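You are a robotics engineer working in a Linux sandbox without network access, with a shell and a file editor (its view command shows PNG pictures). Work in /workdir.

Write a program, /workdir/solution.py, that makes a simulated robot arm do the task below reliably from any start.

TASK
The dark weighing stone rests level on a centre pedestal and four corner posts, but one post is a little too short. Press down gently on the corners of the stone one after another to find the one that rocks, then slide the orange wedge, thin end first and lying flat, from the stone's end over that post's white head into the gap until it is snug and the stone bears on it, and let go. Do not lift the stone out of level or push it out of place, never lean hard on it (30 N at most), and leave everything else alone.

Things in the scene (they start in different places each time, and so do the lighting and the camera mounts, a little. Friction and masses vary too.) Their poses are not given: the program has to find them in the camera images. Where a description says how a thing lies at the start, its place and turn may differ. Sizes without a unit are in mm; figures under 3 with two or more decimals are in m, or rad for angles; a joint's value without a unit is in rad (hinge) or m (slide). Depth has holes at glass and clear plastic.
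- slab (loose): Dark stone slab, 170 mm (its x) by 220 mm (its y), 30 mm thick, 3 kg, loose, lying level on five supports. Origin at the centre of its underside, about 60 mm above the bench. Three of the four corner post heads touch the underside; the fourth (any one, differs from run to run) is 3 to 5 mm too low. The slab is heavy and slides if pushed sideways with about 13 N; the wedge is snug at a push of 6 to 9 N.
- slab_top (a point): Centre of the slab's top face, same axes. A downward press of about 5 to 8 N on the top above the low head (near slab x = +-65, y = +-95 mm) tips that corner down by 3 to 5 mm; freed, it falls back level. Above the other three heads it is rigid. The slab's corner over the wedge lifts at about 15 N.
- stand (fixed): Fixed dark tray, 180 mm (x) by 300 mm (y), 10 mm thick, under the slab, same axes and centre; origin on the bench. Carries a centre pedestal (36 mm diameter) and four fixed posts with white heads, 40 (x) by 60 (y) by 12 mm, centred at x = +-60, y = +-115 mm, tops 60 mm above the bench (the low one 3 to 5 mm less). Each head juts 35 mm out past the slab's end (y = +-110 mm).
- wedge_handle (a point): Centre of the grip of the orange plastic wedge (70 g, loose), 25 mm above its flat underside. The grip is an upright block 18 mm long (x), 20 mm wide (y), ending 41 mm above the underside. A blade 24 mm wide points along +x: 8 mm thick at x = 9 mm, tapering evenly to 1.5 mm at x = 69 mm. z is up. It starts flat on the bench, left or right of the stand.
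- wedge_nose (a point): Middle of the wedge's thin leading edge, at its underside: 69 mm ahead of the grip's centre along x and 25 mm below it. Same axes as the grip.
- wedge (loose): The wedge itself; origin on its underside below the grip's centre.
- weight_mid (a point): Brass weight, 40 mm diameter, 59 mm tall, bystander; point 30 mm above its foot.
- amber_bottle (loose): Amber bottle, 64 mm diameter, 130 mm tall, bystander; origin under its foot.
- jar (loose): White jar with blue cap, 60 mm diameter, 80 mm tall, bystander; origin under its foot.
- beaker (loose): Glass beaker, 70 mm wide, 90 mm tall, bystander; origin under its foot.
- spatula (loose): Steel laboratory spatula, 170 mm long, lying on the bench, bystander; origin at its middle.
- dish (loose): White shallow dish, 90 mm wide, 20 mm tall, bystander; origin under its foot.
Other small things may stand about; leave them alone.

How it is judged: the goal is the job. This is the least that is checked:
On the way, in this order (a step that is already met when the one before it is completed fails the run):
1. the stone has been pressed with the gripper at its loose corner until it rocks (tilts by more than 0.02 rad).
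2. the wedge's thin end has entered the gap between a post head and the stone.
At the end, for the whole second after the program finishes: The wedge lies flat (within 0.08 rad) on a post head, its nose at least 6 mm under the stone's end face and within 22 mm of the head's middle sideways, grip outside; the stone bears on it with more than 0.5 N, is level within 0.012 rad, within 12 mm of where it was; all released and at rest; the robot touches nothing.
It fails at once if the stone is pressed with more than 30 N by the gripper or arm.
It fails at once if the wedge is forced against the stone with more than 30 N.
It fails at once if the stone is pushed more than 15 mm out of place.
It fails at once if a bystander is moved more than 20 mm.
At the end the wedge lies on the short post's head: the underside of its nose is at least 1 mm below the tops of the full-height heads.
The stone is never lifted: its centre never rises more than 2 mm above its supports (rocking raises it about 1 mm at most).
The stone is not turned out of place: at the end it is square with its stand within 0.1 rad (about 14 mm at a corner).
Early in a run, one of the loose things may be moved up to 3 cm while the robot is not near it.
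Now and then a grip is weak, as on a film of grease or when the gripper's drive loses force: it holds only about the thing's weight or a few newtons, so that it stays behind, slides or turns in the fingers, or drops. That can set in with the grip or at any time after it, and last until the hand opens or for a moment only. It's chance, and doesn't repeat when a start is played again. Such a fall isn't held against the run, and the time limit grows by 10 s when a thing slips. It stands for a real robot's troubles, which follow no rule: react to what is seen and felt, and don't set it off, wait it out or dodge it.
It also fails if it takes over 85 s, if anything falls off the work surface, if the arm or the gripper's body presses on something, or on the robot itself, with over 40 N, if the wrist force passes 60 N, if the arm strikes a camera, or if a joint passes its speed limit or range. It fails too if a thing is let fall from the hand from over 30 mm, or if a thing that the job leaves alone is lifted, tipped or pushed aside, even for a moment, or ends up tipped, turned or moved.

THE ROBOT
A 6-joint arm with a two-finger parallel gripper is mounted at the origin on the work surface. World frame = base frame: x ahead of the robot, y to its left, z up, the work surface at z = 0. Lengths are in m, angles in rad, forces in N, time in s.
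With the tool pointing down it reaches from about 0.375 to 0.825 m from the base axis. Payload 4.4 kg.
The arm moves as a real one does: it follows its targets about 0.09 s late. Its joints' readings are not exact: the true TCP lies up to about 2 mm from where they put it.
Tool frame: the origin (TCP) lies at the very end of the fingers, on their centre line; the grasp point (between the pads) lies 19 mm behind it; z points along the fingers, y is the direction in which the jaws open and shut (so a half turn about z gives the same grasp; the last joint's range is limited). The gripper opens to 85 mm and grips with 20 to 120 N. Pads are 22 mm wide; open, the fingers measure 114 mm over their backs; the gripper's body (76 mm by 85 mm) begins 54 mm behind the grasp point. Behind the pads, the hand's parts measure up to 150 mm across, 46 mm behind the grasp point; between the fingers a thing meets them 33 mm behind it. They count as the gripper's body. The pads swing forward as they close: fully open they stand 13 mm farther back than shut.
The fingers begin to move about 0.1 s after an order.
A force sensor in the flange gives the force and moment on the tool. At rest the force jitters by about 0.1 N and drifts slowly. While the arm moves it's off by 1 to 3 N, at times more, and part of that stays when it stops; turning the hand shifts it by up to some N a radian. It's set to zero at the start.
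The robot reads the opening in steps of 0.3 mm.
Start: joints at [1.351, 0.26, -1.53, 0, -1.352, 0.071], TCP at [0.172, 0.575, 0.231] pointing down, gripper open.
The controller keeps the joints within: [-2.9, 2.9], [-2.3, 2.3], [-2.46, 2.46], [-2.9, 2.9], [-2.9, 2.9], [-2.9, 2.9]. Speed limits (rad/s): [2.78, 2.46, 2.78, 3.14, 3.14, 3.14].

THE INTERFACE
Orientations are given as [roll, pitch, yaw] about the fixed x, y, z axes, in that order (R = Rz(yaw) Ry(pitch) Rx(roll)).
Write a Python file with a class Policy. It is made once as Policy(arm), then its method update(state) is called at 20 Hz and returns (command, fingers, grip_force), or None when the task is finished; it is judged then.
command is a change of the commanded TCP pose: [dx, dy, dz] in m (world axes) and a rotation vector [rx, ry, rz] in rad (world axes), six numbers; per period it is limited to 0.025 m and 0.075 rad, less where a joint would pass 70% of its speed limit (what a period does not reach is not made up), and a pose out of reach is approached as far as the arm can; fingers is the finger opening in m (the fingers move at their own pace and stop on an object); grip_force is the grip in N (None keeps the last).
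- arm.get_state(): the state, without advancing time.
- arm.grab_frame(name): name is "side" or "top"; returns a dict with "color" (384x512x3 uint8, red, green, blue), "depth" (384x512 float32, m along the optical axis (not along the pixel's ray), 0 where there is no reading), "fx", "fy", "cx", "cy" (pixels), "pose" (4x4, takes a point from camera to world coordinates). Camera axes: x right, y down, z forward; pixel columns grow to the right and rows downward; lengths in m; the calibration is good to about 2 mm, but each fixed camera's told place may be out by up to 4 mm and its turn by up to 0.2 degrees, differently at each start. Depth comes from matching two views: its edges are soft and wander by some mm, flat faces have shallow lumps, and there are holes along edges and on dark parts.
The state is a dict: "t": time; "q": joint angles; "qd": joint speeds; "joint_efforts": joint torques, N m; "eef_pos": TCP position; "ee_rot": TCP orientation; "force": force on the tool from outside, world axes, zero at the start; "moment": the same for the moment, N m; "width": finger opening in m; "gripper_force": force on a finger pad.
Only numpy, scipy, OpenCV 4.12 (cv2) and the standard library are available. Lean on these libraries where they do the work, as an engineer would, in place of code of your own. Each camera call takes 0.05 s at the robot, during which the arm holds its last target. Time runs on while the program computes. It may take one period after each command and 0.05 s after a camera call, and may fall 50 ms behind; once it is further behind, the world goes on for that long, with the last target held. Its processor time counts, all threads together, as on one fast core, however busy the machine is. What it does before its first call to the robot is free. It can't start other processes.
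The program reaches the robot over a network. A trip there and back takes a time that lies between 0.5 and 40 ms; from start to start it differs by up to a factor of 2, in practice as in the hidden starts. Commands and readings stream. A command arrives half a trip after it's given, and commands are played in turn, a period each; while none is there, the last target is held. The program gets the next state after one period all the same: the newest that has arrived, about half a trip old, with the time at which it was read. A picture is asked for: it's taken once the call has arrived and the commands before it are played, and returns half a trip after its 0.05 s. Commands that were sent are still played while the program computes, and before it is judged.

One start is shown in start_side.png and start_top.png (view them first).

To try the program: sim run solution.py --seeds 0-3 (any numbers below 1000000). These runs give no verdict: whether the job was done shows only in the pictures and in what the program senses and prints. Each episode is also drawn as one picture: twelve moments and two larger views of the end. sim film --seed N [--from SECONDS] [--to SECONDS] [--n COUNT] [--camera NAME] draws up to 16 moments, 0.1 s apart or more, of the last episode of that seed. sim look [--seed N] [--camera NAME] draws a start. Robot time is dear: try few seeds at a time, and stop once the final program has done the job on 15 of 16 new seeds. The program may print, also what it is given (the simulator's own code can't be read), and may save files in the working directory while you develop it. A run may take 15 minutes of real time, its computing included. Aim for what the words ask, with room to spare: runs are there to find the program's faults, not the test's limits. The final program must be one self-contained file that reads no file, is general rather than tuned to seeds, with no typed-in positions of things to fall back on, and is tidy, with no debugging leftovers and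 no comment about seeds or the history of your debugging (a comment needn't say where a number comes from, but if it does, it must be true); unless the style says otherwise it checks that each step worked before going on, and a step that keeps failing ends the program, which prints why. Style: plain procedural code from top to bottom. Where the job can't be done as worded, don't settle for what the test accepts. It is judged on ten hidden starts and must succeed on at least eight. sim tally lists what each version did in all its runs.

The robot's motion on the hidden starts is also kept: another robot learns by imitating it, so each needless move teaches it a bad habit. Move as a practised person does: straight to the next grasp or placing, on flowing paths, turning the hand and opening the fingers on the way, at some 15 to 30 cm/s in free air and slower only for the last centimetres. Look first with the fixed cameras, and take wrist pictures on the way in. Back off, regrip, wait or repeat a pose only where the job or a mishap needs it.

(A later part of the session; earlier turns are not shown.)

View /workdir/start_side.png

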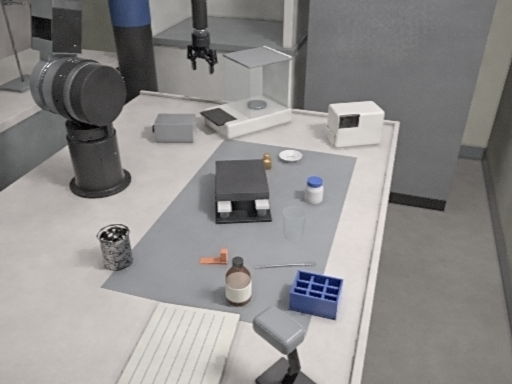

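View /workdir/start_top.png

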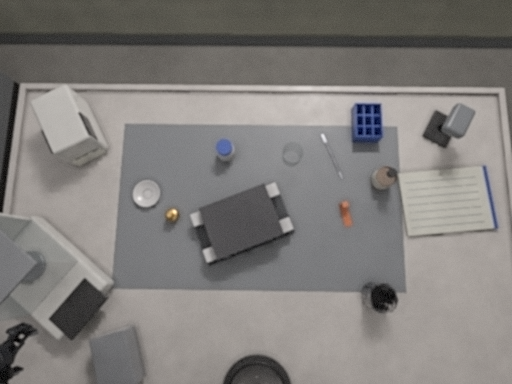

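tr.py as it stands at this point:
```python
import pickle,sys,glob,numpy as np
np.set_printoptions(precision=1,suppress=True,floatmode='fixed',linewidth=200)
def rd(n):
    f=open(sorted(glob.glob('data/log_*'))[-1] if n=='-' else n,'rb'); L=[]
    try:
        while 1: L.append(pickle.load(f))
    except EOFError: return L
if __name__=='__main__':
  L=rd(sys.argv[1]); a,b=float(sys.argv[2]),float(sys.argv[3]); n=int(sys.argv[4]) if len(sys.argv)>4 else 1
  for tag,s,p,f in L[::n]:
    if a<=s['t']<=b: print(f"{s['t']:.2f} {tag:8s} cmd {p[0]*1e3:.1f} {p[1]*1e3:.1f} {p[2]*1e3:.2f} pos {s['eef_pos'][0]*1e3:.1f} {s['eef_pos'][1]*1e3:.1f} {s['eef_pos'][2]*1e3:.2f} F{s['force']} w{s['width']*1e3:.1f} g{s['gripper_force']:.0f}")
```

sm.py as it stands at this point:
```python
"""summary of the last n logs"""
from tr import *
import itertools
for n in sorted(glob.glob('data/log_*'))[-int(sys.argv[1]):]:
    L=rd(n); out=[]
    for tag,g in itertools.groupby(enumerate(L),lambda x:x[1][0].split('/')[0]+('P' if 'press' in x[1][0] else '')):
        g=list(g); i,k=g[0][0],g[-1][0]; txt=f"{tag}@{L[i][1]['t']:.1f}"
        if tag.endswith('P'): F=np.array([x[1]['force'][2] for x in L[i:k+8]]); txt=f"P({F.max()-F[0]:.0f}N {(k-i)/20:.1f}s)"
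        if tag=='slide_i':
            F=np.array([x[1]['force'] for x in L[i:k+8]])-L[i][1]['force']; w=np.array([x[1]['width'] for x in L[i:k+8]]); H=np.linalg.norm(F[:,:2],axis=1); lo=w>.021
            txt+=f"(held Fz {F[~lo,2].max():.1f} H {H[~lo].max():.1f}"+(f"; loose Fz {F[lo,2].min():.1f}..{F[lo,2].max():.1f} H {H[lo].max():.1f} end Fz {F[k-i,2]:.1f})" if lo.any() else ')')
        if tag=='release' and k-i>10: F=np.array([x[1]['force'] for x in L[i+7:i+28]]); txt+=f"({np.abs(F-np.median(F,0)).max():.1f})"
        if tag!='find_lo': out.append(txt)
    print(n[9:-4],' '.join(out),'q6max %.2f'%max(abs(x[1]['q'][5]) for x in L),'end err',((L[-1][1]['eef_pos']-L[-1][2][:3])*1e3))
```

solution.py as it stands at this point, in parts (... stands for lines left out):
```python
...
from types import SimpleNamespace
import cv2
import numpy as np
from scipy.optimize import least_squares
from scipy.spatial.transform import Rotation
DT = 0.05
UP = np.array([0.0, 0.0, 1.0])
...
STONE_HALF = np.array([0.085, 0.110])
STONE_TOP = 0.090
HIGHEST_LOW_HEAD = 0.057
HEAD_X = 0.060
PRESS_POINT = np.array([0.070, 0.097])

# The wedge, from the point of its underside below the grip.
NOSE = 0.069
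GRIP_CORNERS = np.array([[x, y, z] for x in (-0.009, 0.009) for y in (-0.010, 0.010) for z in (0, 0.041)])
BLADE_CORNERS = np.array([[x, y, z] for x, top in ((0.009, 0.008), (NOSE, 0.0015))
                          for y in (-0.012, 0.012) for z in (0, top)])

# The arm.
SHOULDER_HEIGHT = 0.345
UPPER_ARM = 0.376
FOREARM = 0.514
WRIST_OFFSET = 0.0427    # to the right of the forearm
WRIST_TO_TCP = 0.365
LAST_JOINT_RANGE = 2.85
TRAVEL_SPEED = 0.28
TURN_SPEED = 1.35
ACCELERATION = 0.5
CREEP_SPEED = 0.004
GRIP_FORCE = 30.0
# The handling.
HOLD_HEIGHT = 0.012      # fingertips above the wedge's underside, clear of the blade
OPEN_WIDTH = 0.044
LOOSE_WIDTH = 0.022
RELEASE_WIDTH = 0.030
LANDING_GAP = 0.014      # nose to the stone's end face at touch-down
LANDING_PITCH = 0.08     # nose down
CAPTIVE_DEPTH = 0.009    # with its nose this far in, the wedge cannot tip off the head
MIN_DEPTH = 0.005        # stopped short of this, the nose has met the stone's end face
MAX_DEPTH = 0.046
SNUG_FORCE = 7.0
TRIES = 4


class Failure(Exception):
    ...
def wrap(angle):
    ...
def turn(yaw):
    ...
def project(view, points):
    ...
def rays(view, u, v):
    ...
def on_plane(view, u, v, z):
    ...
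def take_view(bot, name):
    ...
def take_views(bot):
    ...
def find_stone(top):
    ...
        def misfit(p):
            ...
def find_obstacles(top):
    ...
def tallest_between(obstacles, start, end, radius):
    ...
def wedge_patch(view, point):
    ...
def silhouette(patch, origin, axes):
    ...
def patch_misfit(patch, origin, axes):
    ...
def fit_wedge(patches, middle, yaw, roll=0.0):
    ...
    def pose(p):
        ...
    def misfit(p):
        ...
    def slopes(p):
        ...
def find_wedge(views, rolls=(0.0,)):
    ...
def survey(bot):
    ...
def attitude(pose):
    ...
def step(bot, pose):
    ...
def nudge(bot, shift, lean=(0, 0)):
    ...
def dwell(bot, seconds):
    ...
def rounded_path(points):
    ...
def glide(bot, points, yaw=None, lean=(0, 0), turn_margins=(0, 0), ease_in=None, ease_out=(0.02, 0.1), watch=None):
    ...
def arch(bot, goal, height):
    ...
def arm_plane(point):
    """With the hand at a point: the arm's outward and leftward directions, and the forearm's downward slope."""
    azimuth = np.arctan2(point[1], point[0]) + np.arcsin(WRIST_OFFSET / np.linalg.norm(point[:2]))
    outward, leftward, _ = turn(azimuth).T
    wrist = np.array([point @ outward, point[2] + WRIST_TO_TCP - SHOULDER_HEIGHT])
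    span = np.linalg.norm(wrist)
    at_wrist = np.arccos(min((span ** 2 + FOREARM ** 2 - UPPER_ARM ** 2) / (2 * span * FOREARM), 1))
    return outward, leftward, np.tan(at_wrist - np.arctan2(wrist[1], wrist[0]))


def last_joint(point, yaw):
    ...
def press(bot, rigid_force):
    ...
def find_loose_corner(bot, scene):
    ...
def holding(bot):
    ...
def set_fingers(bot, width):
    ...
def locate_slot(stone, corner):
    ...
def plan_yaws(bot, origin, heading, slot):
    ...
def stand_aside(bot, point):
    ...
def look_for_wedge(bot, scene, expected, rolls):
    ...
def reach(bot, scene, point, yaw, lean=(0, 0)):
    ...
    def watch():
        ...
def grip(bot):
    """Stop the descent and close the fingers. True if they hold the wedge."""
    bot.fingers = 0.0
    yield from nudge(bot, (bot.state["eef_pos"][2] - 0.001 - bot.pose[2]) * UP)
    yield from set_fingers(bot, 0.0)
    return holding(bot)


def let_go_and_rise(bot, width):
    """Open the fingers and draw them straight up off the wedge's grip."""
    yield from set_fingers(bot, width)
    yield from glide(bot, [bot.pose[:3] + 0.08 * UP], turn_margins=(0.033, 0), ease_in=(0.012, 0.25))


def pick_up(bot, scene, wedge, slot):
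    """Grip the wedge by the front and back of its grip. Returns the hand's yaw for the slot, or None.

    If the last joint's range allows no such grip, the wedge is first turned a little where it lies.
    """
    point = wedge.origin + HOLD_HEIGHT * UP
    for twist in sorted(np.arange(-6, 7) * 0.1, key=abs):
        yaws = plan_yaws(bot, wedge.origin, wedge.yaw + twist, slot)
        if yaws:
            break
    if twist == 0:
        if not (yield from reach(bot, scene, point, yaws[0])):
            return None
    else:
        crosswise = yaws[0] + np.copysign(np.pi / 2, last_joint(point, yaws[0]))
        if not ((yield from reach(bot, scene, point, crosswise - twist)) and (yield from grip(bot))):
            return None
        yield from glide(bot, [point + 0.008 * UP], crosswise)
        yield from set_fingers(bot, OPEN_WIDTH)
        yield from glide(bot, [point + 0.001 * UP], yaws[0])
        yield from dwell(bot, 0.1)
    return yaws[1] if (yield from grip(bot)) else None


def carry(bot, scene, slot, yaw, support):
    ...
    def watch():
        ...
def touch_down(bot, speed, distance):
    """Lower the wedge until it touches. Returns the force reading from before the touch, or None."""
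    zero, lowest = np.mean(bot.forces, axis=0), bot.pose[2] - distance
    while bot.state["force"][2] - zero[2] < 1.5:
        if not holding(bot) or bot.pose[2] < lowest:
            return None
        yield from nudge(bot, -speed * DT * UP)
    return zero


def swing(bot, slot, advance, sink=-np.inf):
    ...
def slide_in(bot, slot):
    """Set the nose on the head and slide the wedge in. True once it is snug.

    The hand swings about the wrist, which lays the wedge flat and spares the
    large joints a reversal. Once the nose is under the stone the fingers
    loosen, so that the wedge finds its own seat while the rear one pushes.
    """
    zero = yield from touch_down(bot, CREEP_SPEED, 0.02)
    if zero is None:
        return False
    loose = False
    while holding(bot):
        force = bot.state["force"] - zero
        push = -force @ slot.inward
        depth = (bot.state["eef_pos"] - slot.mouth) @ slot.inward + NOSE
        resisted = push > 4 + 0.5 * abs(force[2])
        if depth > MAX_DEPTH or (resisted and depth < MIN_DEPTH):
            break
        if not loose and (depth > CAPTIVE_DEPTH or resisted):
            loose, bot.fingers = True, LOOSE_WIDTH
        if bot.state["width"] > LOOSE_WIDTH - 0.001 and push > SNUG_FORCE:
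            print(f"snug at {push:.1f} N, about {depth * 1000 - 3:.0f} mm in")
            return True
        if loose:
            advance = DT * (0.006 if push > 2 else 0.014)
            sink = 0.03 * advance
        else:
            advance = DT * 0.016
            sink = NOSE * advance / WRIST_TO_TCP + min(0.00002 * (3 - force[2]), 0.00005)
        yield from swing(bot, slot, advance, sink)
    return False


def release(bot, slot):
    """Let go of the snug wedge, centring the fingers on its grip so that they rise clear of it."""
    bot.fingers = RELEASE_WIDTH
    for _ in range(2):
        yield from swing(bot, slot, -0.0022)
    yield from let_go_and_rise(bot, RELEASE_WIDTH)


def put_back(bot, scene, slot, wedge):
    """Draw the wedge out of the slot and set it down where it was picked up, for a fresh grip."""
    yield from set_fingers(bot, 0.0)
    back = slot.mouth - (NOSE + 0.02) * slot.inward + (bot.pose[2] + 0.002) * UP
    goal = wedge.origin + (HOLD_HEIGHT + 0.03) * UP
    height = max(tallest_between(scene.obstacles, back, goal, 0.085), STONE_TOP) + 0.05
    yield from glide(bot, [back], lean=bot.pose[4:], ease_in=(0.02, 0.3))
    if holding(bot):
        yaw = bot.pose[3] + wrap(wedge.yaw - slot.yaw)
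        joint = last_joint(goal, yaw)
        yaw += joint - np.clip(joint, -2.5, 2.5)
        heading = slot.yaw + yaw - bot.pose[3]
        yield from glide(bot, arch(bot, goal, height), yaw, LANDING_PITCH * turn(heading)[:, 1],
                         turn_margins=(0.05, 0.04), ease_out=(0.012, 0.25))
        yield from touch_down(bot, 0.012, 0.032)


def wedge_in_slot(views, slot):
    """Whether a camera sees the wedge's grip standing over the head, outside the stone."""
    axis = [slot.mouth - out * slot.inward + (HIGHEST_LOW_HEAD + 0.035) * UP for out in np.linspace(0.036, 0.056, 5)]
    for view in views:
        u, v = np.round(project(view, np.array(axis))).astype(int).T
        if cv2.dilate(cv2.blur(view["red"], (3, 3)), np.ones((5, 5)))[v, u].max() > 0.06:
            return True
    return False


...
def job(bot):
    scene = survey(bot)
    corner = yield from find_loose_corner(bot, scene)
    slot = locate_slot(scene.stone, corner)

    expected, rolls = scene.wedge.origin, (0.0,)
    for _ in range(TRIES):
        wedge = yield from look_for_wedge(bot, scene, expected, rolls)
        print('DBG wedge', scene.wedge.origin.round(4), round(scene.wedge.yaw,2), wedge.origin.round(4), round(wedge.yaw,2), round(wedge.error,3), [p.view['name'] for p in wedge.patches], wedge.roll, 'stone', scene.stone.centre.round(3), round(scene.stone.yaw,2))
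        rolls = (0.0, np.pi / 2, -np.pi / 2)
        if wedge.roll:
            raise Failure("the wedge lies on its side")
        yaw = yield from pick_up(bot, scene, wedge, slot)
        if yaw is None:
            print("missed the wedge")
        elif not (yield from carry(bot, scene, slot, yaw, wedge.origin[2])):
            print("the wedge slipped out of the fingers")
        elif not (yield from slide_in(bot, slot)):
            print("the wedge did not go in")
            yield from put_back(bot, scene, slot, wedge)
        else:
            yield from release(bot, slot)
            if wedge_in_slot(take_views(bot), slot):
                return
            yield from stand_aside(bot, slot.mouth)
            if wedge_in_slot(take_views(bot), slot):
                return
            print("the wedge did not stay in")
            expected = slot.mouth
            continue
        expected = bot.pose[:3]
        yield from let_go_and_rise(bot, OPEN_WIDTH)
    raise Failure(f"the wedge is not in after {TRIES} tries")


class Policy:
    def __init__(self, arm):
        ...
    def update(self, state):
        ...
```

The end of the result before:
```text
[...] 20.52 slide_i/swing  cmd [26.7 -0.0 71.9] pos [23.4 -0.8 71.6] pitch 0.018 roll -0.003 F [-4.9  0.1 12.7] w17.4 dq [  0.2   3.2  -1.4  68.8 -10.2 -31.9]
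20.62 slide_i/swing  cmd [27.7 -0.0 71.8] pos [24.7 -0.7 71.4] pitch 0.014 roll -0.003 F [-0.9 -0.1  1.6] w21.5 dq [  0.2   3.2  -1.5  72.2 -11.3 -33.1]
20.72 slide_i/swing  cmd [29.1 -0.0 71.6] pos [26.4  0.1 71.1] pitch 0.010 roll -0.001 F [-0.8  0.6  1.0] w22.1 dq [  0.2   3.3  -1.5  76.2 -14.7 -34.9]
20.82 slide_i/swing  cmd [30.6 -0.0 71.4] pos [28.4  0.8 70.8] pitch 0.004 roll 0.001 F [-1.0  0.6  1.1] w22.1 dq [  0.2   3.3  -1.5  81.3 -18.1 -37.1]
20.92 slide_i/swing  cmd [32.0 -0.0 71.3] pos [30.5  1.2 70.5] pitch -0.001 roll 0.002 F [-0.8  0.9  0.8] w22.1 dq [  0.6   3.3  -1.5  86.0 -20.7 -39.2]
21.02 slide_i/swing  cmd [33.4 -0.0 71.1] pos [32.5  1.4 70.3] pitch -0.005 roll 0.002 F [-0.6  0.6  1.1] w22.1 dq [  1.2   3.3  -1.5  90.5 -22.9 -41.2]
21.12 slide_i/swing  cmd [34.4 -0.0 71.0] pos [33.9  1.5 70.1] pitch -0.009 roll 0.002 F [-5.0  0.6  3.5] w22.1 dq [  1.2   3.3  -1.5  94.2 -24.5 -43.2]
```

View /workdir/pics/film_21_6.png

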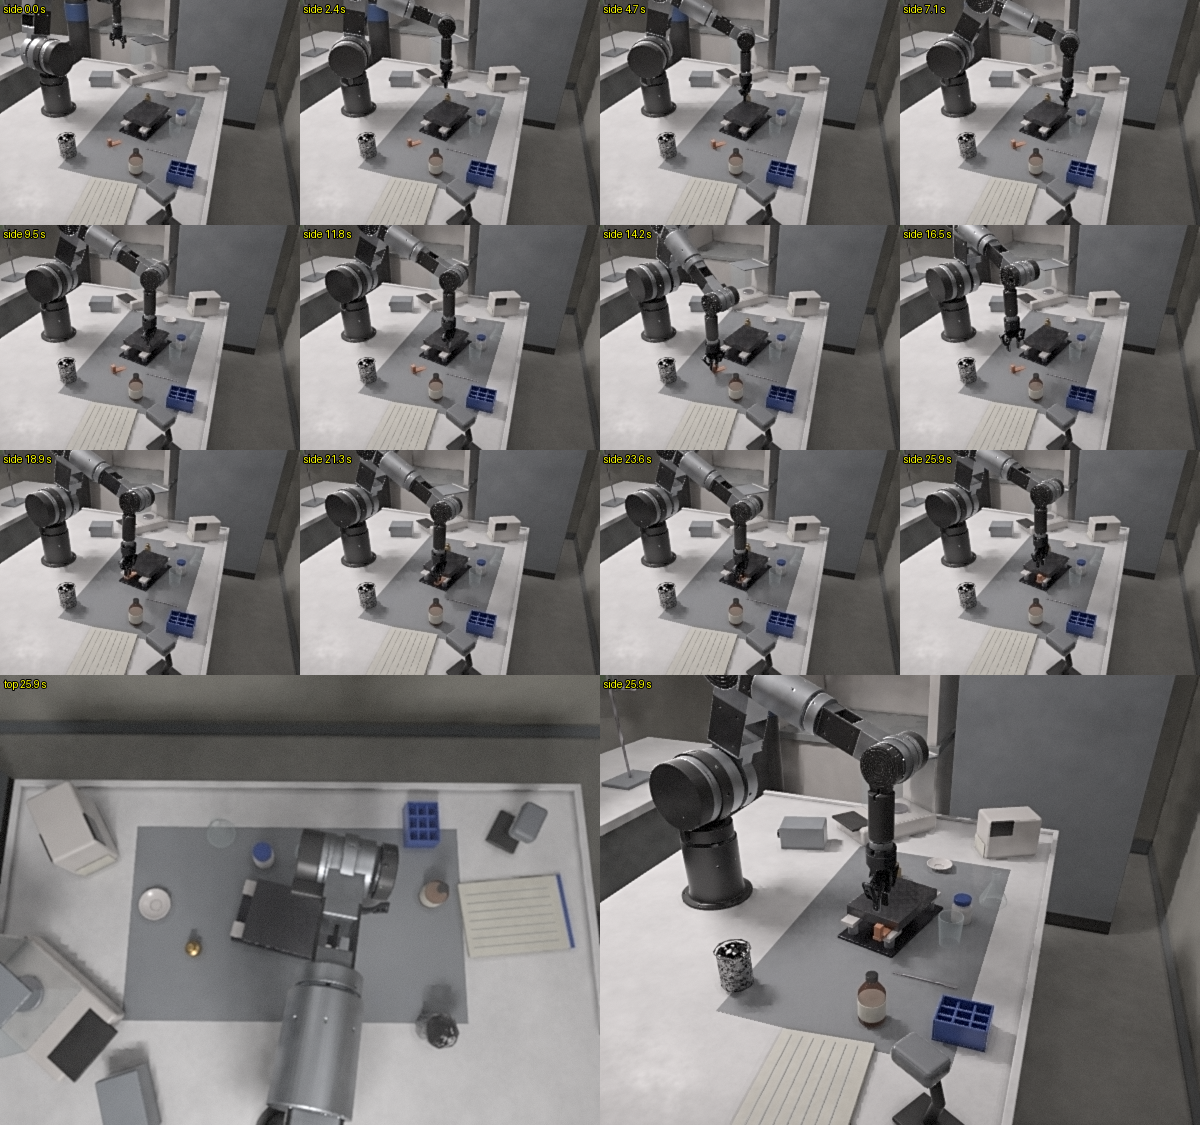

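```bash
cd /workdir; cat > k2.py <<'E'
from tr import *
from scipy.optimize import least_squares
from scipy.spatial.transform import Rotation as Ro
np.set_printoptions(precision=5)
L=sum((rd(n) for n in sorted(glob.glob('data/log_*'))[-4:]),[])
Q=np.array([s['q'] for _,s,_,_ in L]); P=np.array([s['eef_pos'] for _,s,_,_ in L]); Z=Ro.from_euler('xyz',[s['ee_rot'] for _,s,_,_ in L]).as_matrix()[:,:,2]
R1=Ro.from_euler('z',Q[:,:1]); R2=R1*Ro.from_euler('y',Q[:,1:2]); R3=R2*Ro.from_euler('y',-Q[:,2:3])
for sg in (1,-1):
    R4=R3*Ro.from_euler('z',sg*Q[:,3:4])
    A=np.stack([np.tile([0,0,1.],(len(Q),1)),R2.apply([0,0,1]),R3.apply([0,0,1]),Z,R1.apply([0,1,0]),R4.apply([0,1,0])],-1).reshape(-1,6)
    c=np.linalg.lstsq(A,P.ravel(),rcond=None)[0]; print(c,abs(A@c-P.ravel()).max())
E
python3 k2.py
```

```text
[ 0.34508  0.37580  0.51416  0.36519  0.02110 -0.06380] 8.049116928532385e-16
[ 0.34246  0.37580  0.51417  0.36257 -0.10619  0.06354] 0.0004529216339101694
```

```bash
cd /workdir; python3 - <<'E'
s=open('solution.py').read()
def rep(a,b):
    global s
    assert a in s,a
    s=s.replace(a,b)
def cut(a,b,new):
    global s
    i=s.index(a); j=s.index(b,i); s=s[:i]+new+s[j:]
rep("WRIST_OFFSET = 0.0427    # to the right of the forearm\n","HAND_OFFSET = 0.043      # to the right of the base's axis\nWRIST_OFFSET = 0.064     # to the right of the forearm's axis\n")
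rep("np.arcsin(WRIST_OFFSET","np.arcsin(HAND_OFFSET")
cut("def let_go_and_rise","def pick_up",'''def let_go(bot, width, height):
    """Open the fingers and draw them straight up, off the wedge's grip, to a height."""
    yield from set_fingers(bot, width)
    if height > bot.pose[2] + 0.005:
        yield from glide(bot, [[*bot.pose[:2], height]], turn_margins=(0.033, 0), ease_in=(0.012, 0.25))


''')
rep("yield from let_go_and_rise(bot, RELEASE_WIDTH)","yield from let_go(bot, RELEASE_WIDTH, bot.pose[2] + 0.08)")
cut("def put_back","def wedge_in_slot",'''def set_down_on_stone(bot, scene, slot):
    """Draw the wedge out of the slot and lay it on the stone, the nearest clear surface, for a fresh grip."""
    yield from set_fingers(bot, 0.0)
    back = slot.mouth - (NOSE + LANDING_GAP) * slot.inward + (bot.pose[2] + 0.002) * UP
    goal = scene.stone.centre - 0.07 * slot.inward + (STONE_TOP + HOLD_HEIGHT + 0.03) * UP
    way = [back, back + 0.03 * UP, [*back[:2], goal[2] + 0.01], goal]
    yield from glide(bot, way, lean=LANDING_PITCH * slot.sideways, ease_in=(0.02, 0.3), ease_out=(0.01, 0.2))
    yield from touch_down(bot, 0.01, 0.032)


''')
rep("    zero = yield from touch_down(bot, CREEP_SPEED, 0.02)\n","    if bot.state[\"gripper_force\"] < GRIP_FORCE / 3:\n        print(\"the grip is weak\")\n        return False\n    zero = yield from touch_down(bot, CREEP_SPEED, 0.02)\n")
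rep("yield from put_back(bot, scene, slot, wedge)","if holding(bot):\n                yield from set_down_on_stone(bot, scene, slot)")
rep('''        expected = bot.pose[:3]
        yield from let_go_and_rise(bot, OPEN_WIDTH)''','''        expected = bot.pose[:3]
        yield from let_go(bot, OPEN_WIDTH, tallest_between(scene.obstacles, expected, expected, 0.03) + 0.07)''')
rep("        rolls = (0.0, np.pi / 2","        o=scene.obstacles; o=o[o[:,2]>.055]; print('DBG room', next((round(r,3) for r in np.arange(.005,.2,.005) if tallest_between(o,wedge.origin-.04*wedge.axes[:,0],wedge.origin+.04*wedge.axes[:,0],r)>0),9), 'twist', plan_yaws(bot,wedge.origin,wedge.yaw,slot) is None)\n        rolls = (0.0, np.pi / 2")
open('solution.py','w').write(s)
E
cat > go.sh <<'E'
#!/bin/bash
# usage: go.sh seeds n [extra]
cd /workdir; cat solution.py $3 p_log.py > exp.py; sim run exp.py --seeds $1 | grep -v "touched at\|drawn\|printed:" | cut -c1-200; python3 sm.py $2
E
chmod +x go.sh; ./go.sh 8-15 8
```

```text
seed 8: ran (16.93 s)
  peaks (forces smoothed over 0.04 s; joint_speed as a share of its limit): {'wrist_N': 11.92, 'joint_speed': 0.23}
    /workdir/data/log_1799215404_16028
    DBG wedge [0.3731 0.297  0.    ] -0.6 [0.39   0.2981 0.    ] -0.6 0.019 ['side'] 0.0 stone [ 0.523 -0.049  0.   ] 0.08
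    DBG room 0.15 twist False
    snug at 8.7 N, about 22 mm in
seed 9: ran (26.32 s)
  peaks (forces smoothed over 0.04 s; joint_speed as a share of its limit): {'wrist_N': 25.98, 'joint_speed': 0.38}
    /workdir/data/log_1799215404_16030
    DBG wedge [0.4842 0.333  0.    ] 0.48 [0.5061 0.3437 0.    ] 0.47 0.016 ['top', 'side'] 0.0 stone [0.521 0.042 0.   ] -0.19
    DBG room 0.14 twist False
    snug at 8.5 N, about 15 mm in
seed 10: ran (18.93 s)
  peaks (forces smoothed over 0.04 s; joint_speed as a share of its limit): {'wrist_N': 11.95, 'joint_speed': 0.2}
    /workdir/data/log_1799215404_16029
    DBG wedge [ 0.4461 -0.2103  0.    ] -2.47 [ 0.4523 -0.2298  0.    ] -2.47 0.015 ['top', 'side'] 0.0 stone [0.642 0.074 0.   ] -0.05
    DBG room 0.135 twist False
    snug at 7.1 N, about 23 mm in
seed 11: ran (19.36 s)
  peaks (forces smoothed over 0.04 s; joint_speed as a share of its limit): {'wrist_N': 11.6, 'joint_speed': 0.47}
    /workdir/data/log_1799215404_16031
    DBG wedge [0.4103 0.1626 0.    ] 1.66 [0.4034 0.1857 0.    ] 1.68 0.015 ['side'] 0.0 stone [ 0.498 -0.08   0.   ] -0.15
    DBG room 0.1 twist False
    snug at 8.2 N, about 31 mm in
seed 12: ran (32.18 s)
  peaks (forces smoothed over 0.04 s; joint_speed as a share of its limit): {'wrist_N': 25.55, 'joint_speed': 0.53}
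    /workdir/data/log_1799215424_17369
    DBG wedge [0.5813 0.3506 0.    ] -0.58 [0.5698 0.3599 0.    ] -0.65 0.015 ['top'] 0.0 stone [0.558 0.082 0.   ] -0.13
    DBG room 0.13 twist True
    the wedge slipped out of the fingers
    DBG wedge [0.5813 0.3506 0.    ] -0.58 [0.5615 0.3598 0.    ] -0.54 0.017 ['top'] 0.0 stone [0.558 0.082 0.   ] -0.13
    DBG room 0.13 twist False
    snug at 8.3 N, about 22 mm in
seed 13: ran (23.77 s)
  peaks (forces smoothed over 0.04 s; joint_speed as a share of its limit): {'wrist_N': 24.41, 'joint_speed': 0.31}
    /workdir/data/log_1799215424_17372
    DBG wedge [ 0.4623 -0.3767  0.    ] 2.45 [ 0.4574 -0.4035  0.    ] 2.47 0.013 ['top', 'side'] 0.0 stone [0.454 0.149 0.   ] 0.45
    DBG room 0.12 twist False
    snug at 7.4 N, about 22 mm in
seed 14: ran (21.75 s, 0.05 s of it while the program computed)
  peaks (forces smoothed over 0.04 s; joint_speed as a share of its limit): {'wrist_N': 11.84, 'joint_speed': 0.32}
    /workdir/data/log_1799215429_17777
    DBG wedge [ 0.5037 -0.2267  0.    ] 2.2 [ 0.525  -0.2306  0.    ] 2.23 0.015 ['top', 'side'] 0.0 stone [0.471 0.09  0.   ] 0.1
    DBG room 0.13 twist False
    the wedge slipped out of the fingers
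    DBG wedge [ 0.5037 -0.2267  0.    ] 2.2 [ 0.5185 -0.2278  0.    ] 2.23 0.019 ['side'] 0.0 stone [0.471 0.09  0.   ] 0.1
    DBG room 0.135 twist False
    snug at 7.1 N, about 20 mm in
seed 15: ran (20.92 s)
  peaks (forces smoothed over 0.04 s; joint_speed as a share of its limit): {'wrist_N': 17.44, 'joint_speed': 0.55}
    /workdir/data/log_1799215431_18088
    DBG wedge [ 0.5295 -0.2027  0.    ] 0.28 [ 0.5492 -0.1863  0.    ] 0.27 0.014 ['top', 'side'] 0.0 stone [0.445 0.087 0.   ] -0.42
    DBG room 0.12 twist False
    snug at 7.9 N, about 20 mm in
8 run
1799215404_16028 P(10N 1.9s) pick_up@5.6 carry@8.3 slide_i@10.7(held Fz 11.7 H 5.4; loose Fz -0.4..6.1 H 10.3 end Fz 3.3) release@14.2(2.1) @15.5 q6max 0.28 end err [1.6 2.6 1.3]
1799215404_16029 P(10N 1.9s) pick_up@5.5 carry@8.8 slide_i@12.7(held Fz 8.6 H 3.9; loose Fz 0.2..4.7 H 8.3 end Fz 3.3) release@16.2(1.9) @17.5 q6max 0.52 end err [1.8 1.7 2.8]
1799215404_16030 P(18N 1.2s) P(16N 1.1s) P(18N 0.9s) P(9N 1.6s) pick_up@13.9 carry@17.1 slide_i@20.9(held Fz 26.4 H 11.4; loose Fz -0.1..6.2 H 10.6 end Fz 2.9) release@23.6(1.5) @24.9 q6max 1.77 end err [2.5 0.0 1.7]
1799215404_16031 P(9N 1.9s) look_fo@5.6 pick_up@6.9 carry@8.5 slide_i@12.3(held Fz 11.4 H 5.5; loose Fz 0.3..6.2 H 9.4 end Fz 3.2) release@16.6(1.9) @17.9 q6max 2.75 end err [2.8 1.2 2.9]
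1799215424_17369 P(16N 1.2s) P(17N 1.1s) P(15N 1.1s) P(9N 1.6s) pick_up@14.1 carry@19.4 let_go@19.9 pick_up@21.0 carry@22.5 slide_i@26.2(held Fz 26.8 H 10.6; loose Fz 0.0..5.6 H 9.6 end Fz 4.0) release@29.5(2.2) @30.8 q6max 2.75 end err [2.2 0.3 1.7]
1799215424_17372 P(17N 1.2s) P(17N 1.1s) P(8N 1.6s) pick_up@10.8 carry@14.4 slide_i@17.7(held Fz 25.5 H 10.4; loose Fz 0.2..6.1 H 8.5 end Fz 2.5) release@21.1(1.3) @22.4 q6max 1.55 end err [2.2 0.8 2.6]
1799215429_17777 P(10N 1.9s) pick_up@5.0 carry@8.4 let_go@8.9 pick_up@10.1 carry@11.7 slide_i@15.6(held Fz 2.1 H 1.5; loose Fz -0.1..6.0 H 8.5 end Fz 3.5) release@19.0(1.2) @20.3 q6max 2.66 end err [0.9 3.1 1.6]
1799215431_18088 P(17N 1.2s) P(8N 1.7s) pick_up@7.9 carry@11.2 slide_i@14.9(held Fz 8.3 H 4.3; loose Fz -0.3..3.4 H 8.2 end Fz 3.3) release@18.2(1.6) @19.5 q6max 2.09 end err [2.0 1.4 3.2]
```

```bash
cd /workdir; python3 - <<'E'
s=open('solution.py').read()
def rep(a,b):
    global s
    assert a in s,a
    s=s.replace(a,b)
def cut(a,b,new):
    global s
    i=s.index(a); j=s.index(b,i); s=s[:i]+new+s[j:]
cut("CAPTIVE_DEPTH =","TRIES",'''LOOSEN_DEPTH = 0.006     # a nose under the stone keeps the wedge from tipping off the head
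SNUG_DEPTHS = (0.008, 0.042)
SNUG_FORCE = 6.5
''')
cut("        depth = (bot.state","        if loose:\n",'''        slack = max(bot.state["width"] - GRIP_LENGTH, 0) / 2
        depth = (bot.state["eef_pos"] - slot.mouth) @ slot.inward + NOSE - slack
        if loose and bot.state["width"] > LOOSE_WIDTH - 0.001 and push > SNUG_FORCE:
            print(f"stopped at {push:.1f} N, {depth * 1000:.0f} mm in")
            return depth > SNUG_DEPTHS[0]
        if depth > SNUG_DEPTHS[1] or (not loose and push > SNUG_FORCE + 0.4 * abs(force[2])):
            break
        if depth > LOOSEN_DEPTH:
            loose, bot.fingers = True, LOOSE_WIDTH
''')
rep("(0.006 if push > 2 else 0.014)","(0.004 if push > 1.5 + 0.4 * abs(force[2]) else 0.012)")
rep("NOSE = 0.069\n","NOSE = 0.069\nGRIP_LENGTH = 0.018\n")
rep("-speed * DT * UP)\n","-speed * DT * UP)\n    yield from nudge(bot, 0.15 * speed * UP)\n")
open('solution.py','w').write(s)
E
cat > p_check.py <<'E'

_job=job; _flc=find_loose_corner; _keep={}
def find_loose_corner(bot,scene):
    c=yield from _flc(bot,scene); _keep.update(c=c,scene=scene); return c
_rel=release
def release(bot,slot):
    _keep.update(slot=slot,p=bot.state['eef_pos'].copy()-.003*slot.inward); yield from _rel(bot,slot)
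def job(bot):
    yield from _job(bot)
    yield from dwell(bot,1.0)
    st=_keep['scene'].stone; slot=_keep['slot']; yaw=bot.pose[3]; bot.fingers=0
    goal=st.centre+turn(st.yaw)@[*(_keep['c']*PRESS_POINT),.093]; o,l,sl=arm_plane(goal)
    yield from glide(bot,[goal+.04*(UP+sl*o),goal],ease_out=(.0045,.27))
    z0=np.mean(bot.forces,0)[2]
    while bot.state['force'][2]-z0<2.5: yield from nudge(bot,-.00012*UP,-.00012*sl/.365*l)
    print('CHECK corner height now',round(bot.state['eef_pos'][2]*1000,2)); yield from nudge(bot,.0015*UP)
    p=_keep['p']; p[2]=.074
    yield from reach(bot,_keep['scene'],p,yaw); bot.fingers=.024
    yield from dwell(bot,.6); z=np.mean(bot.forces,0); out=[]
    for i in range(30):
        yield from swing(bot,slot,-.0005); out.append((bot.state['force']-z)@slot.inward)
    print('CHECK pull',np.round(out,1).tolist())
E
cat solution.py p_check.py p_log.py > exp.py; sim run exp.py --seeds 9,11,13,15| grep -v "drawn\|printed:\|DBG"; python3 sm.py 4
```

```text
seed 9: ran (34.53 s)
  peaks (forces smoothed over 0.04 s; joint_speed as a share of its limit): {'wrist_N': 18.52, 'joint_speed': 0.38}
    /workdir/data/log_1799215501_24229
    corner [-1  1]: touched at 88.9 mm, gave 0.1 mm
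    corner [1 1]: touched at 88.6 mm, gave 0.0 mm
    corner [ 1 -1]: touched at 88.7 mm, gave 0.0 mm
    corner [-1 -1]: touched at 89.0 mm, gave 2.4 mm
    stopped at 7.5 N, 16 mm in
    CHECK corner height now 89.13
    CHECK pull [-0.1, -0.3, -0.3, -0.2, -0.3, 0.2, -0.2, -0.3, 4.7, 1.7, 0.3, 0.5, 0.5, 0.4, 0.3, 0.6, 0.3, 0.5, 0.3, 0.2, -0.1, 0.3, 0.8, 0.1, 0.2, 0.9, -0.0, 0.2, -0.4, 0.4]
seed 11: ran (27.92 s)
  peaks (forces smoothed over 0.04 s; joint_speed as a share of its limit): {'wrist_N': 11.39, 'joint_speed': 0.47}
    /workdir/data/log_1799215501_24232
    corner [-1  1]: touched at 89.0 mm, gave 2.3 mm
    stopped at 6.8 N, 31 mm in
    CHECK corner height now 89.08
    CHECK pull [-0.1, -0.2, -0.0, 0.6, 0.4, 0.2, 4.7, 4.1, 1.0, 0.5, 0.4, -0.0, 0.2, 0.3, 0.4, 0.7, 0.5, 0.9, 0.7, 0.4, 0.8, 0.7, 1.3, 1.2, 1.1, 1.2, 0.8, 1.0, 1.0, 0.9]
seed 13: ran (32.22 s)
  peaks (forces smoothed over 0.04 s; joint_speed as a share of its limit): {'wrist_N': 17.45, 'joint_speed': 0.31}
    /workdir/data/log_1799215501_24236
    corner [-1  1]: touched at 89.2 mm, gave 0.1 mm
    corner [1 1]: touched at 88.8 mm, gave 0.0 mm
    corner [ 1 -1]: touched at 88.7 mm, gave 2.2 mm
    stopped at 6.9 N, 23 mm in
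    CHECK corner height now 88.84
    CHECK pull [0.4, -0.0, -0.1, -0.2, 0.4, -0.1, 0.6, 2.5, 1.1, 1.1, 0.8, 1.1, 0.6, 0.6, 0.8, 0.7, 0.8, 0.7, 0.6, 0.7, 0.5, 1.0, 0.8, 0.6, 0.9, -0.0, 0.1, 0.8, 1.3, 0.7]
seed 15: ran (32.46 s, 0.12 s of it while the program computed)
  peaks (forces smoothed over 0.04 s; joint_speed as a share of its limit): {'wrist_N': 19.07, 'joint_speed': 0.55}
    /workdir/data/log_1799215501_24233
    corner [-1  1]: touched at 89.0 mm, gave 0.0 mm
    corner [1 1]: touched at 88.7 mm, gave 2.2 mm
    the wedge slipped out of the fingers
    stopped at 7.2 N, 21 mm in
    CHECK corner height now 88.79
    CHECK pull [0.3, 0.3, 0.1, -0.0, 3.5, 4.1, 6.4, 7.3, 6.7, 3.4, 3.0, 2.9, 5.4, 8.1, 5.3, 5.2, 3.1, 5.3, 7.1, 9.0, 11.0, 12.4, 14.7, 16.4, 3.2, 5.5, 6.3, 6.6, 7.7, 8.9]
4 run
1799215501_24229 job@0.0 P(18N 1.2s) job@4.7 P(16N 1.1s) job@7.6 P(18N 0.9s) job@10.5 P(9N 1.6s) job@13.9 dwell@25.0 glide@26.1 @27.6 reach@29.7 dwell@31.1 swing@31.7 @33.2 q6max 1.77 end err [0.8 1.2 0.2]
1799215501_24232 job@0.0 P(9N 1.9s) job@5.6 dwell@18.4 glide@19.6 @21.0 reach@23.1 dwell@24.5 swing@25.1 @26.6 q6max 2.83 end err [-0.1 -0.2  0.5]
1799215501_24233 job@0.0 P(17N 1.2s) job@4.4 P(8N 1.7s) job@7.9 dwell@23.1 glide@24.2 @25.7 reach@27.7 dwell@29.1 swing@29.7 @31.2 q6max 2.11 end err [-1.3 -0.9  0.1]
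1799215501_24236 job@0.0 P(17N 1.2s) job@4.3 P(17N 1.1s) job@7.2 P(8N 1.6s) job@10.8 dwell@22.5 glide@23.6 @25.1 reach@27.4 dwell@28.8 swing@29.4 @30.9 q6max 1.55 end err [-0.8  0.7 -0.1]
```

```bash
cd /workdir; cat > p_drop.py <<'E'

_carry=carry; _n=[0]
def carry(bot,scene,slot,yaw,support):
    _n[0]+=1; g=_carry(bot,scene,slot,yaw,support); k=0
    frac=[.1,.35,.6,.85,.97,.2][int(abs(scene.stone.yaw)*1e4)%6]; p0=bot.pose[:2].copy(); p1=(slot.mouth-.083*slot.inward)[:2]; t=None
    try:
        c=next(g)
        while True:
            if _n[0]==1 and t is None and np.linalg.norm(bot.pose[:2]-p0)>frac*np.linalg.norm(p1-p0): t=0; print('INJECT drop',frac,bot.pose[:3].round(3))
            if t is not None:
                t+=1
                if t<7: c=(c[0],.0185,20.)
            c=g.send((yield c))
    except StopIteration as e: return e.value
E
./go.sh 8-13 6 p_drop.py | grep -v "room"
```

```text
seed 8: ran (14.5 s)
  peaks (forces smoothed over 0.04 s; joint_speed as a share of its limit): {'wrist_N': 11.92, 'joint_speed': 0.23}
    /workdir/data/log_1799215563_27514
    DBG wedge [0.3731 0.297  0.    ] -0.6 [0.39   0.2981 0.    ] -0.6 0.019 ['side'] 0.0 stone [ 0.523 -0.049  0.   ] 0.08
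    INJECT drop 0.6 [0.431 0.194 0.127]
    the wedge slipped out of the fingers
    DBG wedge [0.3731 0.297  0.    ] -0.6 [0.4685 0.1702 0.012 ] -1.89 0.08 ['top'] -1.5707963267948966 stone [ 0.523 -0.049  0.   ] 0.08
    Giving up: the wedge lies on its side
seed 9: ran (29.67 s)
  peaks (forces smoothed over 0.04 s; joint_speed as a share of its limit): {'wrist_N': 18.52, 'joint_speed': 0.38}
    /workdir/data/log_1799215563_27515
    DBG wedge [0.4842 0.333  0.    ] 0.48 [0.5061 0.3437 0.    ] 0.47 0.016 ['top', 'side'] 0.0 stone [0.521 0.042 0.   ] -0.19
    the wedge slipped out of the fingers
    DBG wedge [0.4842 0.333  0.    ] 0.48 [0.5057 0.3404 0.    ] 0.51 0.018 ['top', 'side'] 0.0 stone [0.521 0.042 0.   ] -0.19
    stopped at 7.6 N, 16 mm in
seed 10: ran (13.83 s)
  peaks (forces smoothed over 0.04 s; joint_speed as a share of its limit): {'wrist_N': 11.95, 'joint_speed': 0.2}
    /workdir/data/log_1799215563_27518
    DBG wedge [ 0.4461 -0.2103  0.    ] -2.47 [ 0.4523 -0.2298  0.    ] -2.47 0.015 ['top', 'side'] 0.0 stone [0.642 0.074 0.   ] -0.05
    INJECT drop 0.6 [0.536 0.081 0.135]
    the wedge slipped out of the fingers
    DBG wedge [ 0.4461 -0.2103  0.    ] -2.47 [0.526  0.1417 0.012 ] -2.05 0.104 ['top', 'side'] 1.5707963267948966 stone [0.642 0.074 0.   ] -0.05
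    Giving up: the wedge lies on its side
seed 11: stopped at 19.03 s: the force at the wrist passed 60 N (19.03 s)
  peaks (forces smoothed over 0.04 s; joint_speed as a share of its limit): {'wrist_N': 63.71, 'joint_speed': 0.47}
    /workdir/data/log_1799215563_27519
    DBG wedge [0.4103 0.1626 0.    ] 1.66 [0.4034 0.1857 0.    ] 1.68 0.015 ['side'] 0.0 stone [ 0.498 -0.08   0.   ] -0.15
    INJECT drop 0.97 [0.468 0.124 0.09 ]
    the wedge slipped out of the fingers
    DBG wedge [0.4103 0.1626 0.    ] 1.66 [0.4823 0.1068 0.    ] 1.99 0.107 ['top'] 0.0 stone [ 0.498 -0.08   0.   ] -0.15
seed 12: ran (37.19 s)
  peaks (forces smoothed over 0.04 s; joint_speed as a share of its limit): {'wrist_N': 16.82, 'joint_speed': 0.49}
    /workdir/data/log_1799215580_27810
    DBG wedge [0.5813 0.3506 0.    ] -0.58 [0.5698 0.3599 0.    ] -0.65 0.015 ['top'] 0.0 stone [0.558 0.082 0.   ] -0.13
    INJECT drop 0.1 [0.558 0.303 0.143]
    the wedge slipped out of the fingers
    DBG wedge [0.5813 0.3506 0.    ] -0.58 [0.5434 0.2748 0.    ] 0.25 0.02 ['top'] 0.0 stone [0.558 0.082 0.   ] -0.13
    stopped at 6.8 N, 22 mm in
seed 13: ran (17.76 s, 0.09 s of it while the program computed)
  peaks (forces smoothed over 0.04 s; joint_speed as a share of its limit): {'wrist_N': 17.45, 'joint_speed': 0.31}
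    /workdir/data/log_1799215581_28028
    DBG wedge [ 0.4623 -0.3767  0.    ] 2.45 [ 0.4574 -0.4035  0.    ] 2.47 0.013 ['top', 'side'] 0.0 stone [0.454 0.149 0.   ] 0.45
    INJECT drop 0.1 [ 0.473 -0.361  0.128]
    the wedge slipped out of the fingers
    DBG wedge [ 0.4623 -0.3767  0.    ] 2.45 [ 0.481  -0.3522  0.012 ] 2.44 0.042 ['top', 'side'] -1.5707963267948966 stone [0.454 0.149 0.   ] 0.45
    Giving up: the wedge lies on its side
6 run
1799215563_27514 P(10N 1.9s) pick_up@5.6 carry@8.3 let_go@10.0 look_fo@10.5 @13.1 q6max 0.28 end err [-0.6  0.4  0.5]
1799215563_27515 P(18N 1.2s) P(16N 1.1s) P(18N 0.9s) P(9N 1.6s) pick_up@13.9 carry@17.1 let_go@17.6 pick_up@18.8 carry@20.3 slide_i@24.0(held Fz 2.4 H 1.2; loose Fz 0.1..6.0 H 9.0 end Fz 3.4) release@27.0(1.2) @28.3 q6max 1.77 end err [ 2.6 -0.2  1.9]
1799215563_27518 P(10N 1.9s) pick_up@5.5 carry@8.8 let_go@11.3 @12.4 q6max 0.51 end err [-0.6 -2.6 -0.2]
1799215563_27519 P(9N 1.9s) look_fo@5.6 pick_up@6.9 carry@8.5 let_go@12.1 look_fo@12.6 pick_up@16.3 q6max 2.75 end err [1.9 1.7 0.6]
1799215580_27810 P(16N 1.2s) P(17N 1.1s) P(15N 1.1s) P(9N 1.6s) pick_up@14.1 carry@19.4 let_go@20.9 look_fo@22.0 pick_up@24.3 carry@27.7 slide_i@31.1(held Fz 11.9 H 5.0; loose Fz -0.4..4.6 H 7.7 end Fz 2.3) release@34.5(1.3) @35.8 q6max 2.75 end err [2.2 0.2 1.7]
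1799215581_28028 P(17N 1.2s) P(17N 1.1s) P(8N 1.6s) pick_up@10.8 carry@14.4 let_go@15.8 @16.3 q6max 1.55 end err [ 1.7 -0.2  4.1]
```

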